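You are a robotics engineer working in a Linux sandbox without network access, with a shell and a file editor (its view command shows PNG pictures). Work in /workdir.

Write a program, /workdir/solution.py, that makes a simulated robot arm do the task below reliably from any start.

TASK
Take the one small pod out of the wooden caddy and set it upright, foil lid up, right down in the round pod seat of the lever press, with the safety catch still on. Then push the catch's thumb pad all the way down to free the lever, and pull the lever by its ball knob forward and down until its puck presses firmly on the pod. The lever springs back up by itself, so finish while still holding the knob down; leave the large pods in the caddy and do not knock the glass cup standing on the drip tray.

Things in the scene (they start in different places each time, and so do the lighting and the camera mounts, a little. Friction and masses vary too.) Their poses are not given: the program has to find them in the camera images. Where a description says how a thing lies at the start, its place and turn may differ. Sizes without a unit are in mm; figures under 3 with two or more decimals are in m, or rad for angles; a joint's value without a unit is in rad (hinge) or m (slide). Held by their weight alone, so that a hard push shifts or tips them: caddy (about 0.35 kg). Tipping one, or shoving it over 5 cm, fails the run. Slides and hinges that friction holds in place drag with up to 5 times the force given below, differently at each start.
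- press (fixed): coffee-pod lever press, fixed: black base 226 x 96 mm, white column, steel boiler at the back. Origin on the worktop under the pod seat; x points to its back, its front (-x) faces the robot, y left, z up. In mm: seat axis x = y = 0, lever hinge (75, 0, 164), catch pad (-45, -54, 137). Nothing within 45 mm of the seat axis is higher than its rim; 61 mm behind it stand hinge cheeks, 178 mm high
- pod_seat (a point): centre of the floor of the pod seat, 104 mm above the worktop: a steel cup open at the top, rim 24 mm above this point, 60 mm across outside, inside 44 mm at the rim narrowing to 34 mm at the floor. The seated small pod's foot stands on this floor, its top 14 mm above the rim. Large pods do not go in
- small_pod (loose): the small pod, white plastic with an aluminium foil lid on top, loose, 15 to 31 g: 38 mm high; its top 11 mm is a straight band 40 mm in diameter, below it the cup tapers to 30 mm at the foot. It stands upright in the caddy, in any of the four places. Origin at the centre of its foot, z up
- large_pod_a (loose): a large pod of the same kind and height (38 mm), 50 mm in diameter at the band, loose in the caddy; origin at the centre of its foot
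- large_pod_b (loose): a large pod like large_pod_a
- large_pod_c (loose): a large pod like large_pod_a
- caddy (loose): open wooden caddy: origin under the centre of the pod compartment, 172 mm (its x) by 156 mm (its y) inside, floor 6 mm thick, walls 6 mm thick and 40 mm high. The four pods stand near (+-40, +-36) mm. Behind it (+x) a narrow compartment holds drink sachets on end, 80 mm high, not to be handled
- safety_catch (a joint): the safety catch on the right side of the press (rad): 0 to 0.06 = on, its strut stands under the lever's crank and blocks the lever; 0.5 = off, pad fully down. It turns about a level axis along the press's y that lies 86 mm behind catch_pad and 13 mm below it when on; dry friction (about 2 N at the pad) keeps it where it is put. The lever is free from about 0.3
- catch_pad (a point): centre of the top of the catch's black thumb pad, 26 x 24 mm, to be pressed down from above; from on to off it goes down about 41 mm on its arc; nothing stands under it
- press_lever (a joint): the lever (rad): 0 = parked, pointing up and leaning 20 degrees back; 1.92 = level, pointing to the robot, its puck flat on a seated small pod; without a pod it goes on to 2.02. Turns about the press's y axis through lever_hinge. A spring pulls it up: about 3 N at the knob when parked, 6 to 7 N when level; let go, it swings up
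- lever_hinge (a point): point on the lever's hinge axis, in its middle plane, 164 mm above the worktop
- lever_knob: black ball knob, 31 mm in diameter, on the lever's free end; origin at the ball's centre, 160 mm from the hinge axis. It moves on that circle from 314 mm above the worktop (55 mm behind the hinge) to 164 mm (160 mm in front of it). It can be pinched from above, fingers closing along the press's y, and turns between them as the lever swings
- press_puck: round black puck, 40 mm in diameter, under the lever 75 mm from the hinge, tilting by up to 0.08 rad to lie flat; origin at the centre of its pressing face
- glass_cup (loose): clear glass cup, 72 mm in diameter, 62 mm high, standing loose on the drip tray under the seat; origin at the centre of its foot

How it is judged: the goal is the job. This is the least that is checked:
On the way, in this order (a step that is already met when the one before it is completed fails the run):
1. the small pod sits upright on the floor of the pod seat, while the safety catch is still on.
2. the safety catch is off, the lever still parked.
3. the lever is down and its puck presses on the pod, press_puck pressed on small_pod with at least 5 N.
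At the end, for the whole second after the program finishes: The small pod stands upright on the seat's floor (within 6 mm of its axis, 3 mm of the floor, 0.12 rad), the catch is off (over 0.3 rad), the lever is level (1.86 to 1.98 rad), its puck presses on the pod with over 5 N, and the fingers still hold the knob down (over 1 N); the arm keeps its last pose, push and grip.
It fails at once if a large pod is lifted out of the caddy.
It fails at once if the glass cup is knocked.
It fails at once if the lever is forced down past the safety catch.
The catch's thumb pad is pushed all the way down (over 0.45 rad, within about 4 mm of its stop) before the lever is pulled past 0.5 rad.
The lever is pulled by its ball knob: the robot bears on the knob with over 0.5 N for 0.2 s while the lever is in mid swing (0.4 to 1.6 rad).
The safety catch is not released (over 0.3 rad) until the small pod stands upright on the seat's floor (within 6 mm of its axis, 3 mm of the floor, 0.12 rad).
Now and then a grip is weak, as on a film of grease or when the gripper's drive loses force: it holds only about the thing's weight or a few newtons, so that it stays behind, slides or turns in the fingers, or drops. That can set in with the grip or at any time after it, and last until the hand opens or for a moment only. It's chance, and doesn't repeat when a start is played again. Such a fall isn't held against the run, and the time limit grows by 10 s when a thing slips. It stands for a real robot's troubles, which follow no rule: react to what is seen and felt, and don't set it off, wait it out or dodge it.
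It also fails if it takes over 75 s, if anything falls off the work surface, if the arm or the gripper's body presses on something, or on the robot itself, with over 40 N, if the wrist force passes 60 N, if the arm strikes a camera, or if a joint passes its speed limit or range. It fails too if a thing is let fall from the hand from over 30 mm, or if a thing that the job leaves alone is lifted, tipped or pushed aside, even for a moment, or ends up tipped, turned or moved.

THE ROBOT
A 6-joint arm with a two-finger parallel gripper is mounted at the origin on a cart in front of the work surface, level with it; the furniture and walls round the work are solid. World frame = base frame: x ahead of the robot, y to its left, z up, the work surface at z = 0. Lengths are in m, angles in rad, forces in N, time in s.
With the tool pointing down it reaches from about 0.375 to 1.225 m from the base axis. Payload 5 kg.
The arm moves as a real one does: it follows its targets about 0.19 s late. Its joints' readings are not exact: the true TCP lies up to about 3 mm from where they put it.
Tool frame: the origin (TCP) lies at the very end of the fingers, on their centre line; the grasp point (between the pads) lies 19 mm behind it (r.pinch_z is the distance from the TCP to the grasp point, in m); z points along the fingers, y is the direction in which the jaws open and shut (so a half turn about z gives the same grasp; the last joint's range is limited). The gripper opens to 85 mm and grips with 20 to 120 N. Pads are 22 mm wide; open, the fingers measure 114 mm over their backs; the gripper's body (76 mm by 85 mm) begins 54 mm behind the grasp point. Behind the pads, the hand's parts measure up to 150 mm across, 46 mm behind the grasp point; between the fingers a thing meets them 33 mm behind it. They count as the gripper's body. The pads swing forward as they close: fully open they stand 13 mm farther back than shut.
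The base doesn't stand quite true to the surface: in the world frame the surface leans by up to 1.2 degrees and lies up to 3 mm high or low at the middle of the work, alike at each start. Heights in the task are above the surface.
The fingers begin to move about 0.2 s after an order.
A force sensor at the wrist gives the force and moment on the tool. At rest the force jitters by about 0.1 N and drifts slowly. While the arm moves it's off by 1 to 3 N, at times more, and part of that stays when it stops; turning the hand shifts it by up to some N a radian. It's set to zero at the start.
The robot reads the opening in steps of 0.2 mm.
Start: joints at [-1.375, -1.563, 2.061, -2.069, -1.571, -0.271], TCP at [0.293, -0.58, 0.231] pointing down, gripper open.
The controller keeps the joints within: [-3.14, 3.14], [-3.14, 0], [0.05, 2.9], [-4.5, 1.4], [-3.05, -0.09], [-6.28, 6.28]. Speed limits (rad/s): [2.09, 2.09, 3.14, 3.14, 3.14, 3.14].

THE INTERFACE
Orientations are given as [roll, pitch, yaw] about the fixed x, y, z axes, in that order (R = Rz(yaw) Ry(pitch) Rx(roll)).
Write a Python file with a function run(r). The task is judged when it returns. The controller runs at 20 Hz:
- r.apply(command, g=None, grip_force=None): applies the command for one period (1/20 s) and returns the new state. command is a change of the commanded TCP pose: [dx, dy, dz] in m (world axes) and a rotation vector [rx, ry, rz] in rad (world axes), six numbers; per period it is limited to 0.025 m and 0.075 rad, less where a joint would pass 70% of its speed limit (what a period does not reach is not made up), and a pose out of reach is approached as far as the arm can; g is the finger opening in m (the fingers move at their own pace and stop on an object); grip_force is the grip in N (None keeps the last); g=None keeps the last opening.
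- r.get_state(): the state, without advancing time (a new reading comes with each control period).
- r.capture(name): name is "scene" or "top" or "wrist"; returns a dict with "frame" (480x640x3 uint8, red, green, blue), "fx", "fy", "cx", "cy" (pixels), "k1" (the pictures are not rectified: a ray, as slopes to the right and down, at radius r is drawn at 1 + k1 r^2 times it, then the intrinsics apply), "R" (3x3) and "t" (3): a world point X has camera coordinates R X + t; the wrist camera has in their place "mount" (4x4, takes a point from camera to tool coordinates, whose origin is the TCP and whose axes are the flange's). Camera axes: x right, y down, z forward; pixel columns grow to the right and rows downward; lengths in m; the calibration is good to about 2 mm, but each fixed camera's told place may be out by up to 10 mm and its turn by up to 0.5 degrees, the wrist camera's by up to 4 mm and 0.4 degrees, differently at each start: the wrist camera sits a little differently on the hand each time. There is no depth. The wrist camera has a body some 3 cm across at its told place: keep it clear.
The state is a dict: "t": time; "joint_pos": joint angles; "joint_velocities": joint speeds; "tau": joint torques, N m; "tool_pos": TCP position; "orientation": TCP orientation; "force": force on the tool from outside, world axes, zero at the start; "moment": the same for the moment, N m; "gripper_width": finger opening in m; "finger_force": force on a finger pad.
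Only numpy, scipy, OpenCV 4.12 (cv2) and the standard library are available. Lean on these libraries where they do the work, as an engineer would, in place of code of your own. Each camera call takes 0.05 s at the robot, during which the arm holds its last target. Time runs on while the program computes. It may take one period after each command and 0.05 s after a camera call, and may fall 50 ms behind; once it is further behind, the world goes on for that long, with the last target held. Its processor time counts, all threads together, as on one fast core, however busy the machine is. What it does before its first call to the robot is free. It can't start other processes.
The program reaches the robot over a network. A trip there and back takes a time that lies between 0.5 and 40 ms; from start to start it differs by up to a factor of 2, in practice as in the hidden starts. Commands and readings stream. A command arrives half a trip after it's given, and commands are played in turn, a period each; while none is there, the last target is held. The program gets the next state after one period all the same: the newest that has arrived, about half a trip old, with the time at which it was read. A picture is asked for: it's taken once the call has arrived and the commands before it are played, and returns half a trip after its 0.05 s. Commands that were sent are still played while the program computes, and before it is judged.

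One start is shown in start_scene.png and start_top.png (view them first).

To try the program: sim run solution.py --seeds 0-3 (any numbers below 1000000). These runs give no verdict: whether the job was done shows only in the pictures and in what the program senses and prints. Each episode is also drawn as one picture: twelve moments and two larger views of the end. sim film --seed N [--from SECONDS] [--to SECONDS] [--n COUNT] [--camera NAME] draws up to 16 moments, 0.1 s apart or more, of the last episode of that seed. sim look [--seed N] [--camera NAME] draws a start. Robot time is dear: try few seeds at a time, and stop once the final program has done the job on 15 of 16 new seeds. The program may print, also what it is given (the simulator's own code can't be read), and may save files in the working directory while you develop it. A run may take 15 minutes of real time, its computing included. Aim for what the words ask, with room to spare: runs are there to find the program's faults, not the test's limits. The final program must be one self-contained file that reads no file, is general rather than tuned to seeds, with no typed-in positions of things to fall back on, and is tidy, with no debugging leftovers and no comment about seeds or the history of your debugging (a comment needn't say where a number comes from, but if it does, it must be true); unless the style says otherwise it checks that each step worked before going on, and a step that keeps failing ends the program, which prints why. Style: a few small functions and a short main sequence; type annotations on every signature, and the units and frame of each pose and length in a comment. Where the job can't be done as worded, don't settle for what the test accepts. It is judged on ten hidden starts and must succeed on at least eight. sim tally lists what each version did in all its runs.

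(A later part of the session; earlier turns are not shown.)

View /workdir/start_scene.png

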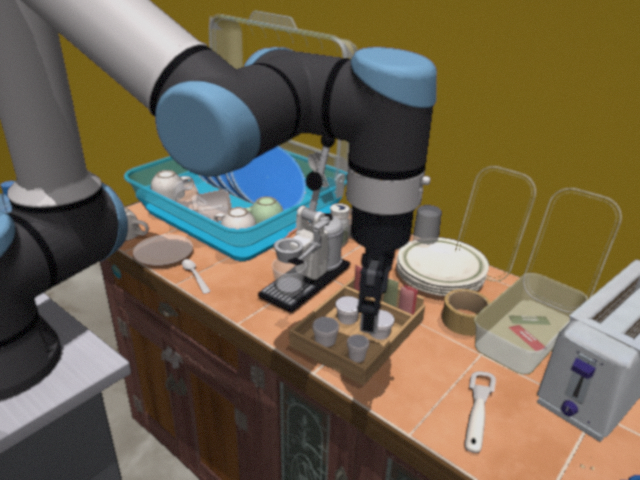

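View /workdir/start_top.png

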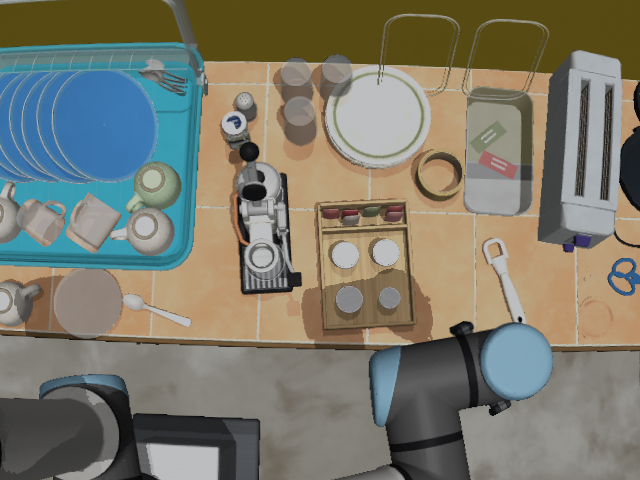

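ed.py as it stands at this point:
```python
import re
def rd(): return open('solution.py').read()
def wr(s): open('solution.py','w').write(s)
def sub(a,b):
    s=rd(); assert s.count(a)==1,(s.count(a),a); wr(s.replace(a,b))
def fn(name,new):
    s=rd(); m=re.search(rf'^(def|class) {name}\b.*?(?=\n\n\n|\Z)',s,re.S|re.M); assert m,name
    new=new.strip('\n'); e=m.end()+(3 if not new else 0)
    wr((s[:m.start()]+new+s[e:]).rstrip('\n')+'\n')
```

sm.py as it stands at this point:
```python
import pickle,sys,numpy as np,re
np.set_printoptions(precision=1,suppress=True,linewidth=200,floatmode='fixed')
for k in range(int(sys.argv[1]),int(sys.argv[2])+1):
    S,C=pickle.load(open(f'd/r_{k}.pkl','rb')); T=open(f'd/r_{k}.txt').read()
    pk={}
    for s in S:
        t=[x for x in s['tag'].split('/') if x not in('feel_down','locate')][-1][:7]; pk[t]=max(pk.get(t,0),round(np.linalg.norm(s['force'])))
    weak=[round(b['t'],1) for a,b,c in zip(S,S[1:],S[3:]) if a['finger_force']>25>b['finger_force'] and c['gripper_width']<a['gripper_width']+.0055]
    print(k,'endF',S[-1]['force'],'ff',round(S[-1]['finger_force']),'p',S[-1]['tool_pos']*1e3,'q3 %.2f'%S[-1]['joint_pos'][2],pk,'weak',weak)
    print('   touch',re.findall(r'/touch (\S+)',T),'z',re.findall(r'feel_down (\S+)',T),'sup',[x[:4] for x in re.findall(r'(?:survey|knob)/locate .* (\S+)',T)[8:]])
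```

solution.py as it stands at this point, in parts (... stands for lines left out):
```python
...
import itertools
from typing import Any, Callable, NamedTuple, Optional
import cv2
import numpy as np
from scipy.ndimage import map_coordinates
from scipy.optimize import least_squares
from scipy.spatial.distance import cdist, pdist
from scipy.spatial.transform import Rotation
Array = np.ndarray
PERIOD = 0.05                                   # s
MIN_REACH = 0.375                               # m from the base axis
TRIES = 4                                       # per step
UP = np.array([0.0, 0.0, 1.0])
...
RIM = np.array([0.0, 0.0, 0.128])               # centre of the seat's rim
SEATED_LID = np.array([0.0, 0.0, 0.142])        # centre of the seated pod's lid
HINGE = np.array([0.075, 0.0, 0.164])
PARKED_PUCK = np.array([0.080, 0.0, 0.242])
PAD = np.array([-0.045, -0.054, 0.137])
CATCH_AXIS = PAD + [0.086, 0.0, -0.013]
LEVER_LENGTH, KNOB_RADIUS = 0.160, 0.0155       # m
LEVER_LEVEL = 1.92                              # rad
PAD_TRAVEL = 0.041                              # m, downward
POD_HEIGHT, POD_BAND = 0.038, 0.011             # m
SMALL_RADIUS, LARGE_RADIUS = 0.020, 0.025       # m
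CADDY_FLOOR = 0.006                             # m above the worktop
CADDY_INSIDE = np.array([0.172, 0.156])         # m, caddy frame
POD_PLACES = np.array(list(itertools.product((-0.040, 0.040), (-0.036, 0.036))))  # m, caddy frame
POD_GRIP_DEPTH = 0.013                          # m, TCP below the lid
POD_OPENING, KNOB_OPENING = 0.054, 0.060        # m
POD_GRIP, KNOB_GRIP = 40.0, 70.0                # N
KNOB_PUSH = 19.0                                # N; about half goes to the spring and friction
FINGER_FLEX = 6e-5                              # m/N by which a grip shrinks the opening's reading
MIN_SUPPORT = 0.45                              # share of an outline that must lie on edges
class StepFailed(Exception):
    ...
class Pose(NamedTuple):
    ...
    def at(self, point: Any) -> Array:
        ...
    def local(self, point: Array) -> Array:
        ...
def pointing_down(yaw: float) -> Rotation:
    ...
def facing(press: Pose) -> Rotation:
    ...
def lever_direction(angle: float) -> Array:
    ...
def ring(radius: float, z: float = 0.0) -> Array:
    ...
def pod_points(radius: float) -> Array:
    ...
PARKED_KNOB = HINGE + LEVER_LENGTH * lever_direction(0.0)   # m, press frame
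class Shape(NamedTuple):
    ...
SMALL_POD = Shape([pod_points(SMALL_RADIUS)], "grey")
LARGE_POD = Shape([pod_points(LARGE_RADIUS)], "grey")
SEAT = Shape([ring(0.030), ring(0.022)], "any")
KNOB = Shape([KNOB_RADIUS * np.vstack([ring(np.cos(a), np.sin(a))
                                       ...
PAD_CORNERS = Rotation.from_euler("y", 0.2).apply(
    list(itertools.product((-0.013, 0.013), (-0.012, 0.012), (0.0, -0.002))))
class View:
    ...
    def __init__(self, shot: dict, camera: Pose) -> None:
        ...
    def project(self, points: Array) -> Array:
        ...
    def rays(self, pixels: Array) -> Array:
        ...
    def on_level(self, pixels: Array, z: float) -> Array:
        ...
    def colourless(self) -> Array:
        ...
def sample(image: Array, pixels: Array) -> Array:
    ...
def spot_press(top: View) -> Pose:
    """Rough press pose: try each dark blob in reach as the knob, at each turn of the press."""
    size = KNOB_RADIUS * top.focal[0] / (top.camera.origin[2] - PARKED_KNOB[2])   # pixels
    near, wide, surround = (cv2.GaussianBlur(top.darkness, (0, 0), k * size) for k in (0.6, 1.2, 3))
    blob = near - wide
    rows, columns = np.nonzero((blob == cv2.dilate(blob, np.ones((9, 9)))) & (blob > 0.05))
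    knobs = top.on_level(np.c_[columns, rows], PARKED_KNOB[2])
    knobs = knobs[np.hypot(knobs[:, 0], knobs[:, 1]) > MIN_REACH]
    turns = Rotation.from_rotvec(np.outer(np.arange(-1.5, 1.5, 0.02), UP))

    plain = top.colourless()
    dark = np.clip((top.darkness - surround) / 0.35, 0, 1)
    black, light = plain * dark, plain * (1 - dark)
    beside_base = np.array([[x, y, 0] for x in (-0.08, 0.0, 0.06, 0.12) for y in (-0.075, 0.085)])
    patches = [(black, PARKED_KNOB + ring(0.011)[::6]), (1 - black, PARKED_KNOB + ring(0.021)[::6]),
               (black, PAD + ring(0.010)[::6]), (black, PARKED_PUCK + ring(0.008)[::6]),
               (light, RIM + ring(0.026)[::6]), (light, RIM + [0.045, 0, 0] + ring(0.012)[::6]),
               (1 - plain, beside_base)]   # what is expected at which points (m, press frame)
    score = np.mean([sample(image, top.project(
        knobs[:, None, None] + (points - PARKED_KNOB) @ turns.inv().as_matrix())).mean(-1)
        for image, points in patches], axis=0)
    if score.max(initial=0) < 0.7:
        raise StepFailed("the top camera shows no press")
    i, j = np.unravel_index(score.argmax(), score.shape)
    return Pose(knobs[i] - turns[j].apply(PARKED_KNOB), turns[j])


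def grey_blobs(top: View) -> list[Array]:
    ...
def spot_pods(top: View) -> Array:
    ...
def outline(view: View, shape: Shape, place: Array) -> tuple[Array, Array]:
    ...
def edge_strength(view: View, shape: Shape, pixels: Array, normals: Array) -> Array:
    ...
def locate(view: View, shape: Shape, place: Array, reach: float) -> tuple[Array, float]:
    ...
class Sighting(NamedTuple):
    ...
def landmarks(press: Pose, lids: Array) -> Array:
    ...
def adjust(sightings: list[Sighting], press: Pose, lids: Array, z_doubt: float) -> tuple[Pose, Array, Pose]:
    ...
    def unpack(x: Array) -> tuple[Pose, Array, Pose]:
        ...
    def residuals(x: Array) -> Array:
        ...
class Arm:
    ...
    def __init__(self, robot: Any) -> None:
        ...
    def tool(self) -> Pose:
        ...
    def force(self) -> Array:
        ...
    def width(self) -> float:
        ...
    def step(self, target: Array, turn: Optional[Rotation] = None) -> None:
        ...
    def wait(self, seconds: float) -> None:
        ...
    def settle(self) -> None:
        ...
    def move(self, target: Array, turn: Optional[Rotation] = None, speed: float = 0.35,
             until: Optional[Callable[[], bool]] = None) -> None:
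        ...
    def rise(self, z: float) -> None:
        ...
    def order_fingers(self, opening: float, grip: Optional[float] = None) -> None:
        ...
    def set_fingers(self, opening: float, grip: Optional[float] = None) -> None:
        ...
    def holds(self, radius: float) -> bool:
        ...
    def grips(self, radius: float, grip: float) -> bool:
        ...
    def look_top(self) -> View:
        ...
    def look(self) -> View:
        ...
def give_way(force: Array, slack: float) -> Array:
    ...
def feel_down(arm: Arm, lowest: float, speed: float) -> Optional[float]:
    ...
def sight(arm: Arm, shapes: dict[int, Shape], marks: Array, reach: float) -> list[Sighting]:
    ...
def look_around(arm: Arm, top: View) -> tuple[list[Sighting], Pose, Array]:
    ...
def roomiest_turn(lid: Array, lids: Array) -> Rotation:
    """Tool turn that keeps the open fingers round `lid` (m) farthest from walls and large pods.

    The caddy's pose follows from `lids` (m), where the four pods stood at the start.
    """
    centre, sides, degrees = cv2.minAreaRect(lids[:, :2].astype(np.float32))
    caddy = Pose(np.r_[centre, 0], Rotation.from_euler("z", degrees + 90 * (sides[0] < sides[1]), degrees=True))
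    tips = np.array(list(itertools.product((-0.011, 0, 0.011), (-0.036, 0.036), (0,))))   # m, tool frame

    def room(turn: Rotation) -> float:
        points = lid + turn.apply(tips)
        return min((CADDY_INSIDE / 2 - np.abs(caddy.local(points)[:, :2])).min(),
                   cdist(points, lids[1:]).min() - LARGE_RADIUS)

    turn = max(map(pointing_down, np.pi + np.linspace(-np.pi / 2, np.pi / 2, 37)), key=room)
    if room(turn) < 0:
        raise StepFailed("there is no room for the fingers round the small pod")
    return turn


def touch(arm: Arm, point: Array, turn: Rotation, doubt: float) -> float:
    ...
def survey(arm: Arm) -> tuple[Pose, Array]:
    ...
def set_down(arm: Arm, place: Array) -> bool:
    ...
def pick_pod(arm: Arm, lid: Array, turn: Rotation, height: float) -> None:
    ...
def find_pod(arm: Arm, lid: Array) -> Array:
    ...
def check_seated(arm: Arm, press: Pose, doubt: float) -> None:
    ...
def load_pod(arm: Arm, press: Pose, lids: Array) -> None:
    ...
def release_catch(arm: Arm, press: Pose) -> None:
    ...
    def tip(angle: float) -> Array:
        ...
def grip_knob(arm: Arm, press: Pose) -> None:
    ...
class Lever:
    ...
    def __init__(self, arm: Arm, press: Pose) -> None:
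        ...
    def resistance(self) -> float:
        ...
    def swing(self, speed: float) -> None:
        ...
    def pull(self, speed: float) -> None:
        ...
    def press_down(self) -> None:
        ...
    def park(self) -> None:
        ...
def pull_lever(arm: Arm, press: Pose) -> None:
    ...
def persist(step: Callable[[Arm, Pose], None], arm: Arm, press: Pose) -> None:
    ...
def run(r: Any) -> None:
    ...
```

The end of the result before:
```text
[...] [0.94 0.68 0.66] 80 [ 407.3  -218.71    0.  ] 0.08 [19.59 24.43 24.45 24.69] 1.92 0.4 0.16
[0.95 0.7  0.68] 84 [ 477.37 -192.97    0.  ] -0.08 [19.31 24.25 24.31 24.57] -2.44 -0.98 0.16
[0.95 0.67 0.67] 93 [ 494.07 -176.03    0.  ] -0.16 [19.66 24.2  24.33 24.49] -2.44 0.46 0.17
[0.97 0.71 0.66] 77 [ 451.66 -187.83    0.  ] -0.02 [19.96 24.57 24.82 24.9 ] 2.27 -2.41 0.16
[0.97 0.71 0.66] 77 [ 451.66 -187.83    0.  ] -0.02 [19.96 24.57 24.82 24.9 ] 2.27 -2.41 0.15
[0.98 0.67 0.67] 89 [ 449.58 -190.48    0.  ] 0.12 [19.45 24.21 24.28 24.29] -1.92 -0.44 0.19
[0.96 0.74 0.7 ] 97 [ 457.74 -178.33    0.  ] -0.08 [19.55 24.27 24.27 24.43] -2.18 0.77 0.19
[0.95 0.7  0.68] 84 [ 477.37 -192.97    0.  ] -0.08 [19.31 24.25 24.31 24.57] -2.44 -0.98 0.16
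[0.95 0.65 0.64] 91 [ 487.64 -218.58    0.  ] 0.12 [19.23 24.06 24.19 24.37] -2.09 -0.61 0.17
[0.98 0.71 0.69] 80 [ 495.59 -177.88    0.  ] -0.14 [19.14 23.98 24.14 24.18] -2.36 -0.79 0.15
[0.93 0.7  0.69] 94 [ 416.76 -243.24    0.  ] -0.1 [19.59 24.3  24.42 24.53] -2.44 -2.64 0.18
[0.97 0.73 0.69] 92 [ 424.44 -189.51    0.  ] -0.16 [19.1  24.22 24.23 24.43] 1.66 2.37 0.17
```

```bash
cd /workdir; python3 - <<'E'
from ed import *
sub('score.max(initial=0) < 0.7','score.max(initial=0) < 0.8')
sub('''    turn = max(map(pointing_down, np.pi + np.linspace(-np.pi / 2, np.pi / 2, 37)), key=room)''','''    yaws = np.pi + np.linspace(-1.05, 1.05, 25)   # rad; the camera stays on the robot's side
    turn = max(map(pointing_down, yaws), key=room)''')
E
sed -i 's/pod_in_hand/set_down/' hook.py
cat > inj.py <<'E'
_ap=_Rec.apply
def _apply(s,c,g=None,f=None):
    st=s.r.get_state(); z=st['tool_pos'][2]
    if g is not None: s.g=g; s.n=0
    if FAULTS and not getattr(s,'n',0) and st['finger_force']>35:
        tag,cond,kind=FAULTS[0]
        if s.tag.endswith(tag) and cond(z,c):
            FAULTS.pop(0); s.kind=kind; s.n=10 if kind=='open' else 3; print('inject',tag,kind,st['t'])
            if kind=='open': g=st['gripper_width']+.007
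    n=getattr(s,'n',0)
    if n:
        s.n-=1
        if n==1 and s.kind=='open': g=s.g
    st=_ap(s,c,g,f)
    return dict(st,finger_force=2.,gripper_width=st['gripper_width']+6e-5*st['finger_force']) if n and s.kind=='read' else st
_Rec.apply=_apply
E
go(){ (cat solution.py hook.py; echo "FAULTS=$2"; cat inj.py) > devi.py; sim run devi.py --seeds $1; }
go 6 "[('pick_pod',lambda z,c:c[2]>0,'open'),('pull_lever',lambda z,c:z<.26,'open')]"
go 10 "[('pick_pod',lambda z,c:z>.09,'read'),('pull_lever',lambda z,c:z<.17,'read')]"
go 13 "[('set_down',lambda z,c:True,'open')]"; python3 sm.py 13 15
```

```text
seed 6: ran (61.12 s, 0.12 s of it while the program computed)
  peaks (forces smoothed over 0.04 s; joint_speed as a share of its limit): {'wrist_N': 23.28, 'joint_speed': 0.4}
  printed:
    inject pick_pod open 20.325
    Mishap: the grip on the pod gave way as it was lifted
    inject pull_lever open 47.7
    Mishap: the grip on the knob gave way
    Done: pod seated, catch off, lever held down on the pod.
    record 13
seed 6 drawn, picture: /workdir/pics/film_21_6.png
1 run
seed 10: ran (69.13 s, 0.12 s of it while the program computed)
  peaks (forces smoothed over 0.04 s; joint_speed as a share of its limit): {'wrist_N': 23.45, 'joint_speed': 0.5}
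  printed:
    inject pick_pod read 20.8
    Mishap: the grip on the pod gave way as it was lifted
    inject pull_lever read 54.4167
    Mishap: the grip on the knob gave way
    Done: pod seated, catch off, lever held down on the pod.
    record 14
seed 10 drawn, picture: /workdir/pics/film_22_10.png
1 run
seed 13: ran (48.48 s, 0.15 s of it while the program computed)
  peaks (forces smoothed over 0.04 s; joint_speed as a share of its limit): {'wrist_N': 22.93, 'joint_speed': 0.39}
  printed:
    inject set_down open 22.7417
    Done: pod seated, catch off, lever held down on the pod.
    record 15
seed 13 drawn, picture: /workdir/pics/film_23_13.png
1 run
13 endF [-4.6  5.5 21.2] ff 74 p [ 369.7 -185.3  144.4] q3 2.53 {'survey': 4, 'touch': 15, 'pick_po': 23, 'set_dow': 17, 'find_po': 3, '': 5, 'release': 19, 'grip_kn': 12, 'pull_le': 23} weak []
   touch ['0.0017', '0.0005', '-0.0004'] z ['0.1302', '0.0434', '0.1313', '0.1439'] sup ['0.75', '0.96', '0.79', '0.70', '0.81', '0.89', '1.00', '1.00']
14 endF [-4.1  6.6 21.9] ff 74 p [ 411.0 -177.0  145.3] q3 2.48 {'survey': 3, 'touch': 16, 'pick_po': 22, 'set_dow': 16, 'find_po': 3, '': 3, 'release': 21, 'grip_kn': 10, 'pull_le': 24} weak []
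   touch ['0.0043', '-0.0012', '-0.0003'] z ['0.1308', '0.0436', '0.0310', '0.1320', '0.1445'] sup ['0.78', '1.00', '0.58', '0.60', '0.67', '0.60', '1.00', '1.00']
15 endF [-3.3  6.7 21.2] ff 73 p [ 380.3 -195.0  144.6] q3 2.51 {'survey': 4, 'touch': 22, 'pick_po': 6, '': 5, 'set_dow': 3, 'release': 18, 'grip_kn': 4, 'pull_le': 23} weak []
   touch ['0.0014', '-0.0003', '-0.0003'] z ['0.1301', '0.0441', '0.1439'] sup ['0.78', '1.00', '0.74', '0.67', '0.71', '0.81', '1.00']
```

View /workdir/pics/film_21_6.png

```bash
cd /workdir; sed -n 1,50p solution.py; sed -n '/the steps/,$p' solution.py; awk 'length>110{print FILENAME": "FNR": "length}' solution.py
```

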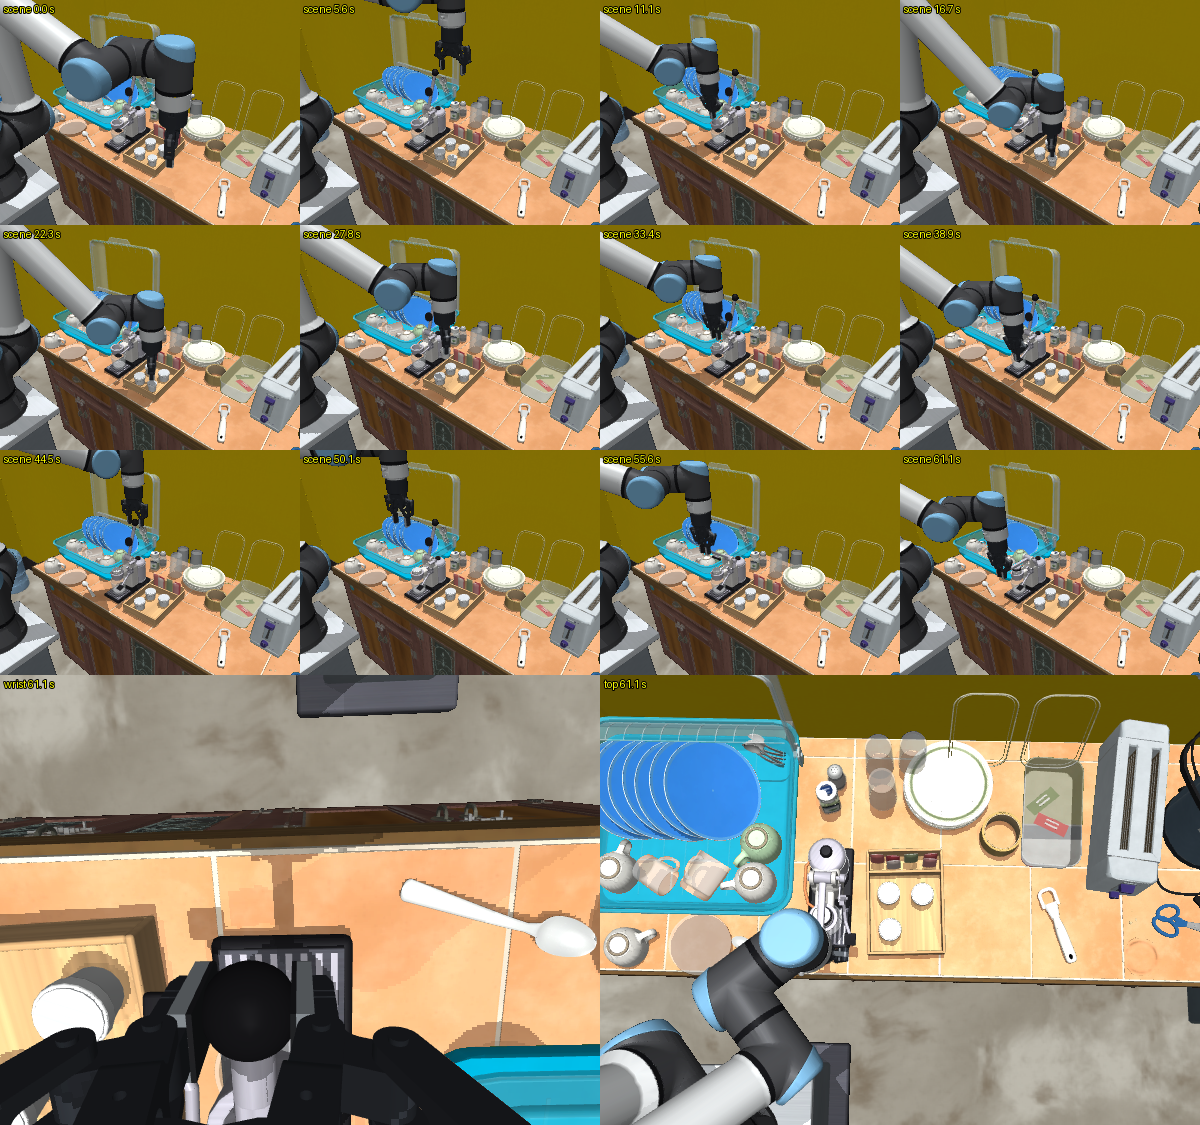

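```text
"""Load the small pod into the lever press, release the catch and pull the lever.

Units are m, rad, N and s. Positions are in the world (robot base) frame unless a
comment names another. The press frame has its origin on the worktop under the pod
seat, x to the back of the press and z up.
"""
import itertools
from typing import Any, Callable, NamedTuple, Optional

import cv2
import numpy as np
from scipy.ndimage import map_coordinates
from scipy.optimize import least_squares
from scipy.spatial.distance import cdist, pdist
from scipy.spatial.transform import Rotation

Array = np.ndarray

PERIOD = 0.05                                   # s
MIN_REACH = 0.375                               # m from the base axis
TRIES = 4                                       # per step
UP = np.array([0.0, 0.0, 1.0])

# Points of the press: m, press frame.
RIM = np.array([0.0, 0.0, 0.128])               # centre of the seat's rim
SEATED_LID = np.array([0.0, 0.0, 0.142])        # centre of the seated pod's lid
HINGE = np.array([0.075, 0.0, 0.164])
PARKED_PUCK = np.array([0.080, 0.0, 0.242])
PAD = np.array([-0.045, -0.054, 0.137])
CATCH_AXIS = PAD + [0.086, 0.0, -0.013]

LEVER_LENGTH, KNOB_RADIUS = 0.160, 0.0155       # m
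LEVER_LEVEL = 1.92                              # rad
PAD_TRAVEL = 0.041                              # m, downward
POD_HEIGHT, POD_BAND = 0.038, 0.011             # m
SMALL_RADIUS, LARGE_RADIUS = 0.020, 0.025       # m
CADDY_FLOOR = 0.006                             # m above the worktop
CADDY_INSIDE = np.array([0.172, 0.156])         # m, caddy frame
POD_PLACES = np.array(list(itertools.product((-0.040, 0.040), (-0.036, 0.036))))  # m, caddy frame

POD_GRIP_DEPTH = 0.013                          # m, TCP below the lid
POD_OPENING, KNOB_OPENING = 0.054, 0.060        # m
POD_GRIP, KNOB_GRIP = 40.0, 70.0                # N
KNOB_PUSH = 19.0                                # N; about half goes to the spring and friction
FINGER_FLEX = 6e-5                              # m/N by which a grip shrinks the opening's reading
MIN_SUPPORT = 0.45                              # share of an outline that must lie on edges


class StepFailed(Exception):
    """A step did not have the effect it should."""
# ---------------------------------------------------------------- the steps

def sight(arm: Arm, shapes: dict[int, Shape], marks: Array, reach: float) -> list[Sighting]:
    """Find shapes within `reach` (m) of their `marks` (m) with the wrist camera; updates `marks`."""
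    view, sightings = arm.look(), []
    for mark, shape in shapes.items():
        place, support = locate(view, shape, marks[mark], reach)
        if support > MIN_SUPPORT:
            marks[mark], local = place, view.camera.local(place)
            sightings.append(Sighting(mark, local[:2] / local[2], view.camera))
    if not sightings:
        raise StepFailed("the wrist camera does not confirm what the top camera showed")
    return sightings


def look_around(arm: Arm, top: View) -> tuple[list[Sighting], Pose, Array]:
    """Wrist sightings of all landmarks, with a rough press pose and rough lid centres (m).

    The pods are seen with the hand turned two ways, which reveals the camera's mounting error.
    """
    press, lids = spot_press(top), spot_pods(top)
    pods = {0: SMALL_POD, 1: LARGE_POD, 2: LARGE_POD, 3: LARGE_POD}
    seat, pad, knob = {4: SEAT}, {5: Shape([press.turn.apply(PAD_CORNERS)], "dark")}, {6: KNOB}
    marks, sightings = landmarks(press, lids), []
    for yaw, reach in ((-np.pi / 2, 0.035), (-np.pi, 0.02)):
        turn = pointing_down(yaw)
        arm.move(marks[:4].mean(0) + turn.apply([-0.02, 0, -0.14]), turn)
        sightings += sight(arm, pods, marks, reach)

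    top_error = np.median(marks[:4] - lids, axis=0)
    press = Pose(press.origin + top_error, press.turn)
    marks[4:] += top_error
    arm.rise(0.37)
    for station, shapes in (([0.085, -0.015, 0.37], seat | knob),   # TCP: m, press frame
                            ([0.0, -0.06, 0.25], seat | pad), ([0.0, 0.015, 0.19], seat | pad)):
        arm.move(press.at(station), facing(press))
        sightings += sight(arm, shapes, marks, 0.015)

    if len({sighting.mark for sighting in sightings}) < len(marks):
        raise StepFailed("the wrist camera did not find all the pods and parts of the press")
    return sightings, press, marks[:4]


def roomiest_turn(lid: Array, lids: Array) -> Rotation:
    """Tool turn that keeps the open fingers round `lid` (m) farthest from walls and large pods.

    The caddy's pose follows from `lids` (m), where the four pods stood at the start.
    """
    centre, sides, degrees = cv2.minAreaRect(lids[:, :2].astype(np.float32))
    caddy = Pose(np.r_[centre, 0], Rotation.from_euler("z", degrees + 90 * (sides[0] < sides[1]), degrees=True))
    tips = np.array(list(itertools.product((-0.011, 0, 0.011), (-0.036, 0.036), (0,))))   # m, tool frame

    def room(turn: Rotation) -> float:
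        points = lid + turn.apply(tips)
        return min((CADDY_INSIDE / 2 - np.abs(caddy.local(points)[:, :2])).min(),
                   cdist(points, lids[1:]).min() - LARGE_RADIUS)

    yaws = np.pi + np.linspace(-1.05, 1.05, 25)   # rad; the camera stays on the robot's side
    turn = max(map(pointing_down, yaws), key=room)
    if room(turn) < 0:
        raise StepFailed("there is no room for the fingers round the small pod")
    return turn


def touch(arm: Arm, point: Array, turn: Rotation, doubt: float) -> float:
    """Feel with shut fingers for a surface, from `doubt` (m) above `point` (m) downward.

    Returns how much higher than the point it lies (m).
    """
    arm.order_fingers(0.0)
    arm.move(np.r_[point[:2], arm.target[2]], turn)
    arm.move(point + doubt * UP)
    arm.settle()
    height = feel_down(arm, point[2] - min(doubt, 0.008), 0.0035)
    arm.move(arm.target + 0.006 * UP)
    if height is None:
        raise StepFailed("nothing was felt where a surface was expected")
    return height - point[2]


def survey(arm: Arm) -> tuple[Pose, Array]:
    """Measure the press pose and the lid centres (m, small pod first): by sight, heights by touch."""
    sightings, press, lids = look_around(arm, arm.look_top())
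    press, lids, _ = adjust(sightings, press, lids, 0.004)
    rise = touch(arm, press.at(RIM + [0, 0.026, 0]), facing(press), 0.010)
    press = Pose(press.origin + rise * UP, press.turn)
    arm.rise(press.at(PAD)[2] + 0.035)
    lids = lids + UP * touch(arm, lids[0], roomiest_turn(lids[0], lids), 0.006)
    press, lids, arm.camera_error = adjust(sightings, press, lids, 0.0003)
    return press, lids


def set_down(arm: Arm, place: Array) -> bool:
    """Lower the held pod until it bears, the TCP being due at `place` (m) then, and let go.

    Returns whether the pod was still in the fingers when it came to bear there.
    """
    arm.settle()
    arm.move(place + (POD_GRIP_DEPTH + 0.002) * UP, speed=0.06,
             until=lambda: arm.force[2] > 5 or not arm.holds(SMALL_RADIUS))
    height = feel_down(arm, place[2] - 0.002, 0.007) if arm.holds(SMALL_RADIUS) else None
    placed = height is not None and height < place[2] + POD_GRIP_DEPTH and arm.holds(SMALL_RADIUS)
    arm.set_fingers(POD_OPENING)
    arm.rise(place[2] + 0.045)
    return placed


def pick_pod(arm: Arm, lid: Array, turn: Rotation, height: float) -> None:
    """Grip the pod under the hand, its lid centre at `lid` (m), and lift the TCP to `height` (m)."""
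    place = lid - POD_GRIP_DEPTH * UP
    arm.move(lid + 0.008 * UP, turn)
    arm.set_fingers(POD_OPENING)
    arm.move(place, speed=0.04, until=lambda: arm.force[2] > 8)
    if arm.force[2] > 8:
        arm.rise(lid[2] + 0.01)
        raise StepFailed("the fingers met something on their way round the pod")
    arm.wait(0.15)
    arm.set_fingers(0.02, POD_GRIP)
    if not arm.grips(SMALL_RADIUS, POD_GRIP):
        raise StepFailed("the fingers got no firm grip on the small pod")
    arm.move(np.r_[place[:2], height], until=lambda: not arm.grips(SMALL_RADIUS, POD_GRIP))
    if not arm.grips(SMALL_RADIUS, POD_GRIP):
        set_down(arm, place)
        raise StepFailed("the grip on the pod gave way as it was lifted")


def find_pod(arm: Arm, lid: Array) -> Array:
    """Look again for the small pod near `lid` (m); the centre of its lid (m) if it stands upright."""
    arm.set_fingers(POD_OPENING)
    arm.rise(lid[2] + 0.13)
    arm.move(lid + arm.turn.apply([-0.03, -0.01, -0.13]))
    found, support = locate(arm.look(), SMALL_POD, lid, 0.04)
    if support < 0.7:
        raise StepFailed("the small pod is neither in the seat nor upright near its place in the caddy")
    return found


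def check_seated(arm: Arm, press: Pose, doubt: float) -> None:
    """Pat the pod down, starting `doubt` (m) above it, until its lid is at the seated height."""
    for _ in range(TRIES):
        excess = touch(arm, press.at(SEATED_LID), facing(press), doubt)
        if abs(excess) < 0.0015:
            return
        doubt = abs(excess) + 0.003
    raise StepFailed("the pod does not stand on the seat's floor")


def load_pod(arm: Arm, press: Pose, lids: Array) -> None:
    """Move the small pod from the caddy into the seat, going back for it if it is lost."""
    place = press.at(SEATED_LID - [0.0007, 0, POD_GRIP_DEPTH])   # a boss narrows the seat at the back
    above, lid = place + 0.048 * UP, lids[0]
    for attempt in range(TRIES):
        if attempt:
            lid = find_pod(arm, lid)
        turn = roomiest_turn(lid, lids)
        try:
            pick_pod(arm, lid, turn, above[2])
            arm.move(above, facing(press))
            check_seated(arm, press, 0.006 if set_down(arm, place) else 0.022)
            return
        except StepFailed as failure:
            print(f"Mishap: {failure}")
    raise StepFailed("the small pod could not be seated")


def release_catch(arm: Arm, press: Pose) -> None:
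    """Push the thumb pad down its arc to its stop with the shut fingers."""
    spoke = PAD - CATCH_AXIS

    def tip(angle: float) -> Array:
        # As the pad tilts it bears on the fingertips' rear edge, so the TCP leads its centre.
        return press.at(CATCH_AXIS + Rotation.from_rotvec([0, -angle, 0]).apply(spoke) - [0.008, 0, 0])

    arm.order_fingers(0.0)
    arm.move(tip(0.0) + 0.02 * UP, facing(press))
    arm.move(tip(0.0) + 0.005 * UP)
    arm.settle()
    angle, limit = -0.05, 22.0   # rad, N
    while angle < 0.6 and arm.force[2] < limit:
        if 0.3 < angle < 0.35:
            limit = min(arm.force[2] + 7.0, 22.0)   # the stop is felt as a rise above the friction
        angle += (0.3 if angle < 0.45 else 0.06) * PERIOD
        arm.step(tip(angle))
    stopped, travel = arm.force[2] >= limit, PAD[2] - press.local(arm.tool.origin)[2]
    arm.step(arm.tool.origin)
    arm.move(tip(0.0) + 0.04 * UP)
    if not stopped or travel < PAD_TRAVEL - 0.001:
        raise StepFailed(f"the catch was not felt to reach its stop ({1000 * travel:.0f} mm down)")


def grip_knob(arm: Arm, press: Pose) -> None:
    """Pinch the parked lever's knob from above."""
    above = press.at(PARKED_KNOB + [-0.02, 0, 0.05])
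    arm.order_fingers(KNOB_OPENING)
    arm.rise(above[2])
    arm.move(above, facing(press))
    knob, support = locate(arm.look(), KNOB, press.at(PARKED_KNOB), 0.015)
    if support < 0.45 or np.linalg.norm(press.local(knob) - PARKED_KNOB) > 0.012:
        raise StepFailed("the lever is not parked")
    arm.move(press.at(PARKED_KNOB - arm.robot.pinch_z * UP), speed=0.2)
    arm.settle()
    arm.set_fingers(0.015, KNOB_GRIP)
    if not arm.holds(KNOB_RADIUS):
        raise StepFailed("the fingers did not close on the knob")


class Lever:
    """Leads the held knob round its circle, yielding to forces across the circle."""

    def __init__(self, arm: Arm, press: Pose) -> None:
        self.arm, self.press = arm, press
        self.angle = 0.0          # rad, commanded
        self.give = np.zeros(2)   # m, outward along the lever and along the press's y

    @property
    def resistance(self) -> float:
        """Force (N) with which the knob pushes back along its circle."""
        return -self.arm.force @ self.press.turn.apply(lever_direction(self.angle + np.pi / 2))

    def swing(self, speed: float) -> None:
        """Swing for one period at `speed` (rad/s, positive down)."""
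        pinch = self.arm.robot.pinch_z * UP
        spoke = self.press.local(self.arm.tool.origin) + pinch - HINGE
        force = self.press.turn.apply(self.arm.force, inverse=True)
        self.give += give_way(np.array([force @ spoke / LEVER_LENGTH, force[1]]), 3.0)
        self.angle += speed * PERIOD
        knob = HINGE + (LEVER_LENGTH + self.give[0]) * lever_direction(self.angle) + [0, self.give[1], 0]
        self.arm.step(self.press.at(knob - pinch))

    def pull(self, speed: float) -> None:
        """Swing for one period at `speed` (rad/s), watching the grip and the load."""
        self.swing(speed)
        if not self.arm.grips(KNOB_RADIUS, KNOB_GRIP):
            raise StepFailed("the grip on the knob gave way")
        if np.linalg.norm(self.arm.force) > (35 if self.angle > LEVER_LEVEL - 0.05 else 25):
            raise StepFailed("the lever is blocked")
        if self.angle > LEVER_LEVEL + 0.06:
            raise StepFailed("the puck did not meet the pod")

    def press_down(self) -> None:
        """Pull until the puck meets the pod, then build up a steady, firm push."""
        while self.angle < LEVER_LEVEL - 0.025:
            self.pull(min(0.1 + 3 * self.angle, 0.6, 3 * (LEVER_LEVEL - 0.01 - self.angle)))
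        spring = self.resistance
        while self.resistance < min(spring + 4, KNOB_PUSH):
            self.pull(0.02)
        steady = 0.0   # s
        for _ in range(round(8 / PERIOD)):
            lack = KNOB_PUSH - self.resistance
            self.pull(0.0004 * lack)
            steady = steady + PERIOD if abs(lack) < 3 else 0.0
            if steady > 0.3:
                return
        raise StepFailed("the push on the pod did not settle")

    def park(self) -> None:
        """Lead the lever back up for as long as the knob is held, then let go."""
        speed = 0.0
        while self.angle > 0.15 and self.arm.holds(KNOB_RADIUS) and np.linalg.norm(self.arm.force) < 35:
            speed = min(speed + 0.05, 0.6, 2 * self.angle)
            self.swing(-speed)
        self.arm.set_fingers(KNOB_OPENING)


def pull_lever(arm: Arm, press: Pose) -> None:
    """Pull the lever down on the pod and keep holding it; on a mishap, leave it parked."""
    lever = Lever(arm, press)
    try:
        grip_knob(arm, press)
        lever.press_down()
    except StepFailed:
        lever.park()
        raise


def persist(step: Callable[[Arm, Pose], None], arm: Arm, press: Pose) -> None:
    """Do a step at the press, trying again if it fails."""
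    for _ in range(TRIES - 1):
        try:
            return step(arm, press)
        except StepFailed as failure:
            print(f"Mishap: {failure}")
    return step(arm, press)


def run(r: Any) -> None:
    """Do the job, or print why it was given up."""
    cv2.setNumThreads(1)
    arm = Arm(r)
    try:
        press, lids = survey(arm)
        load_pod(arm, press, lids)
        persist(release_catch, arm, press)
        persist(pull_lever, arm, press)
        print("Done: pod seated, catch off, lever held down on the pod.")
    except StepFailed as failure:
        print(f"Gave up: {failure}")
solution.py: 460: 112
```

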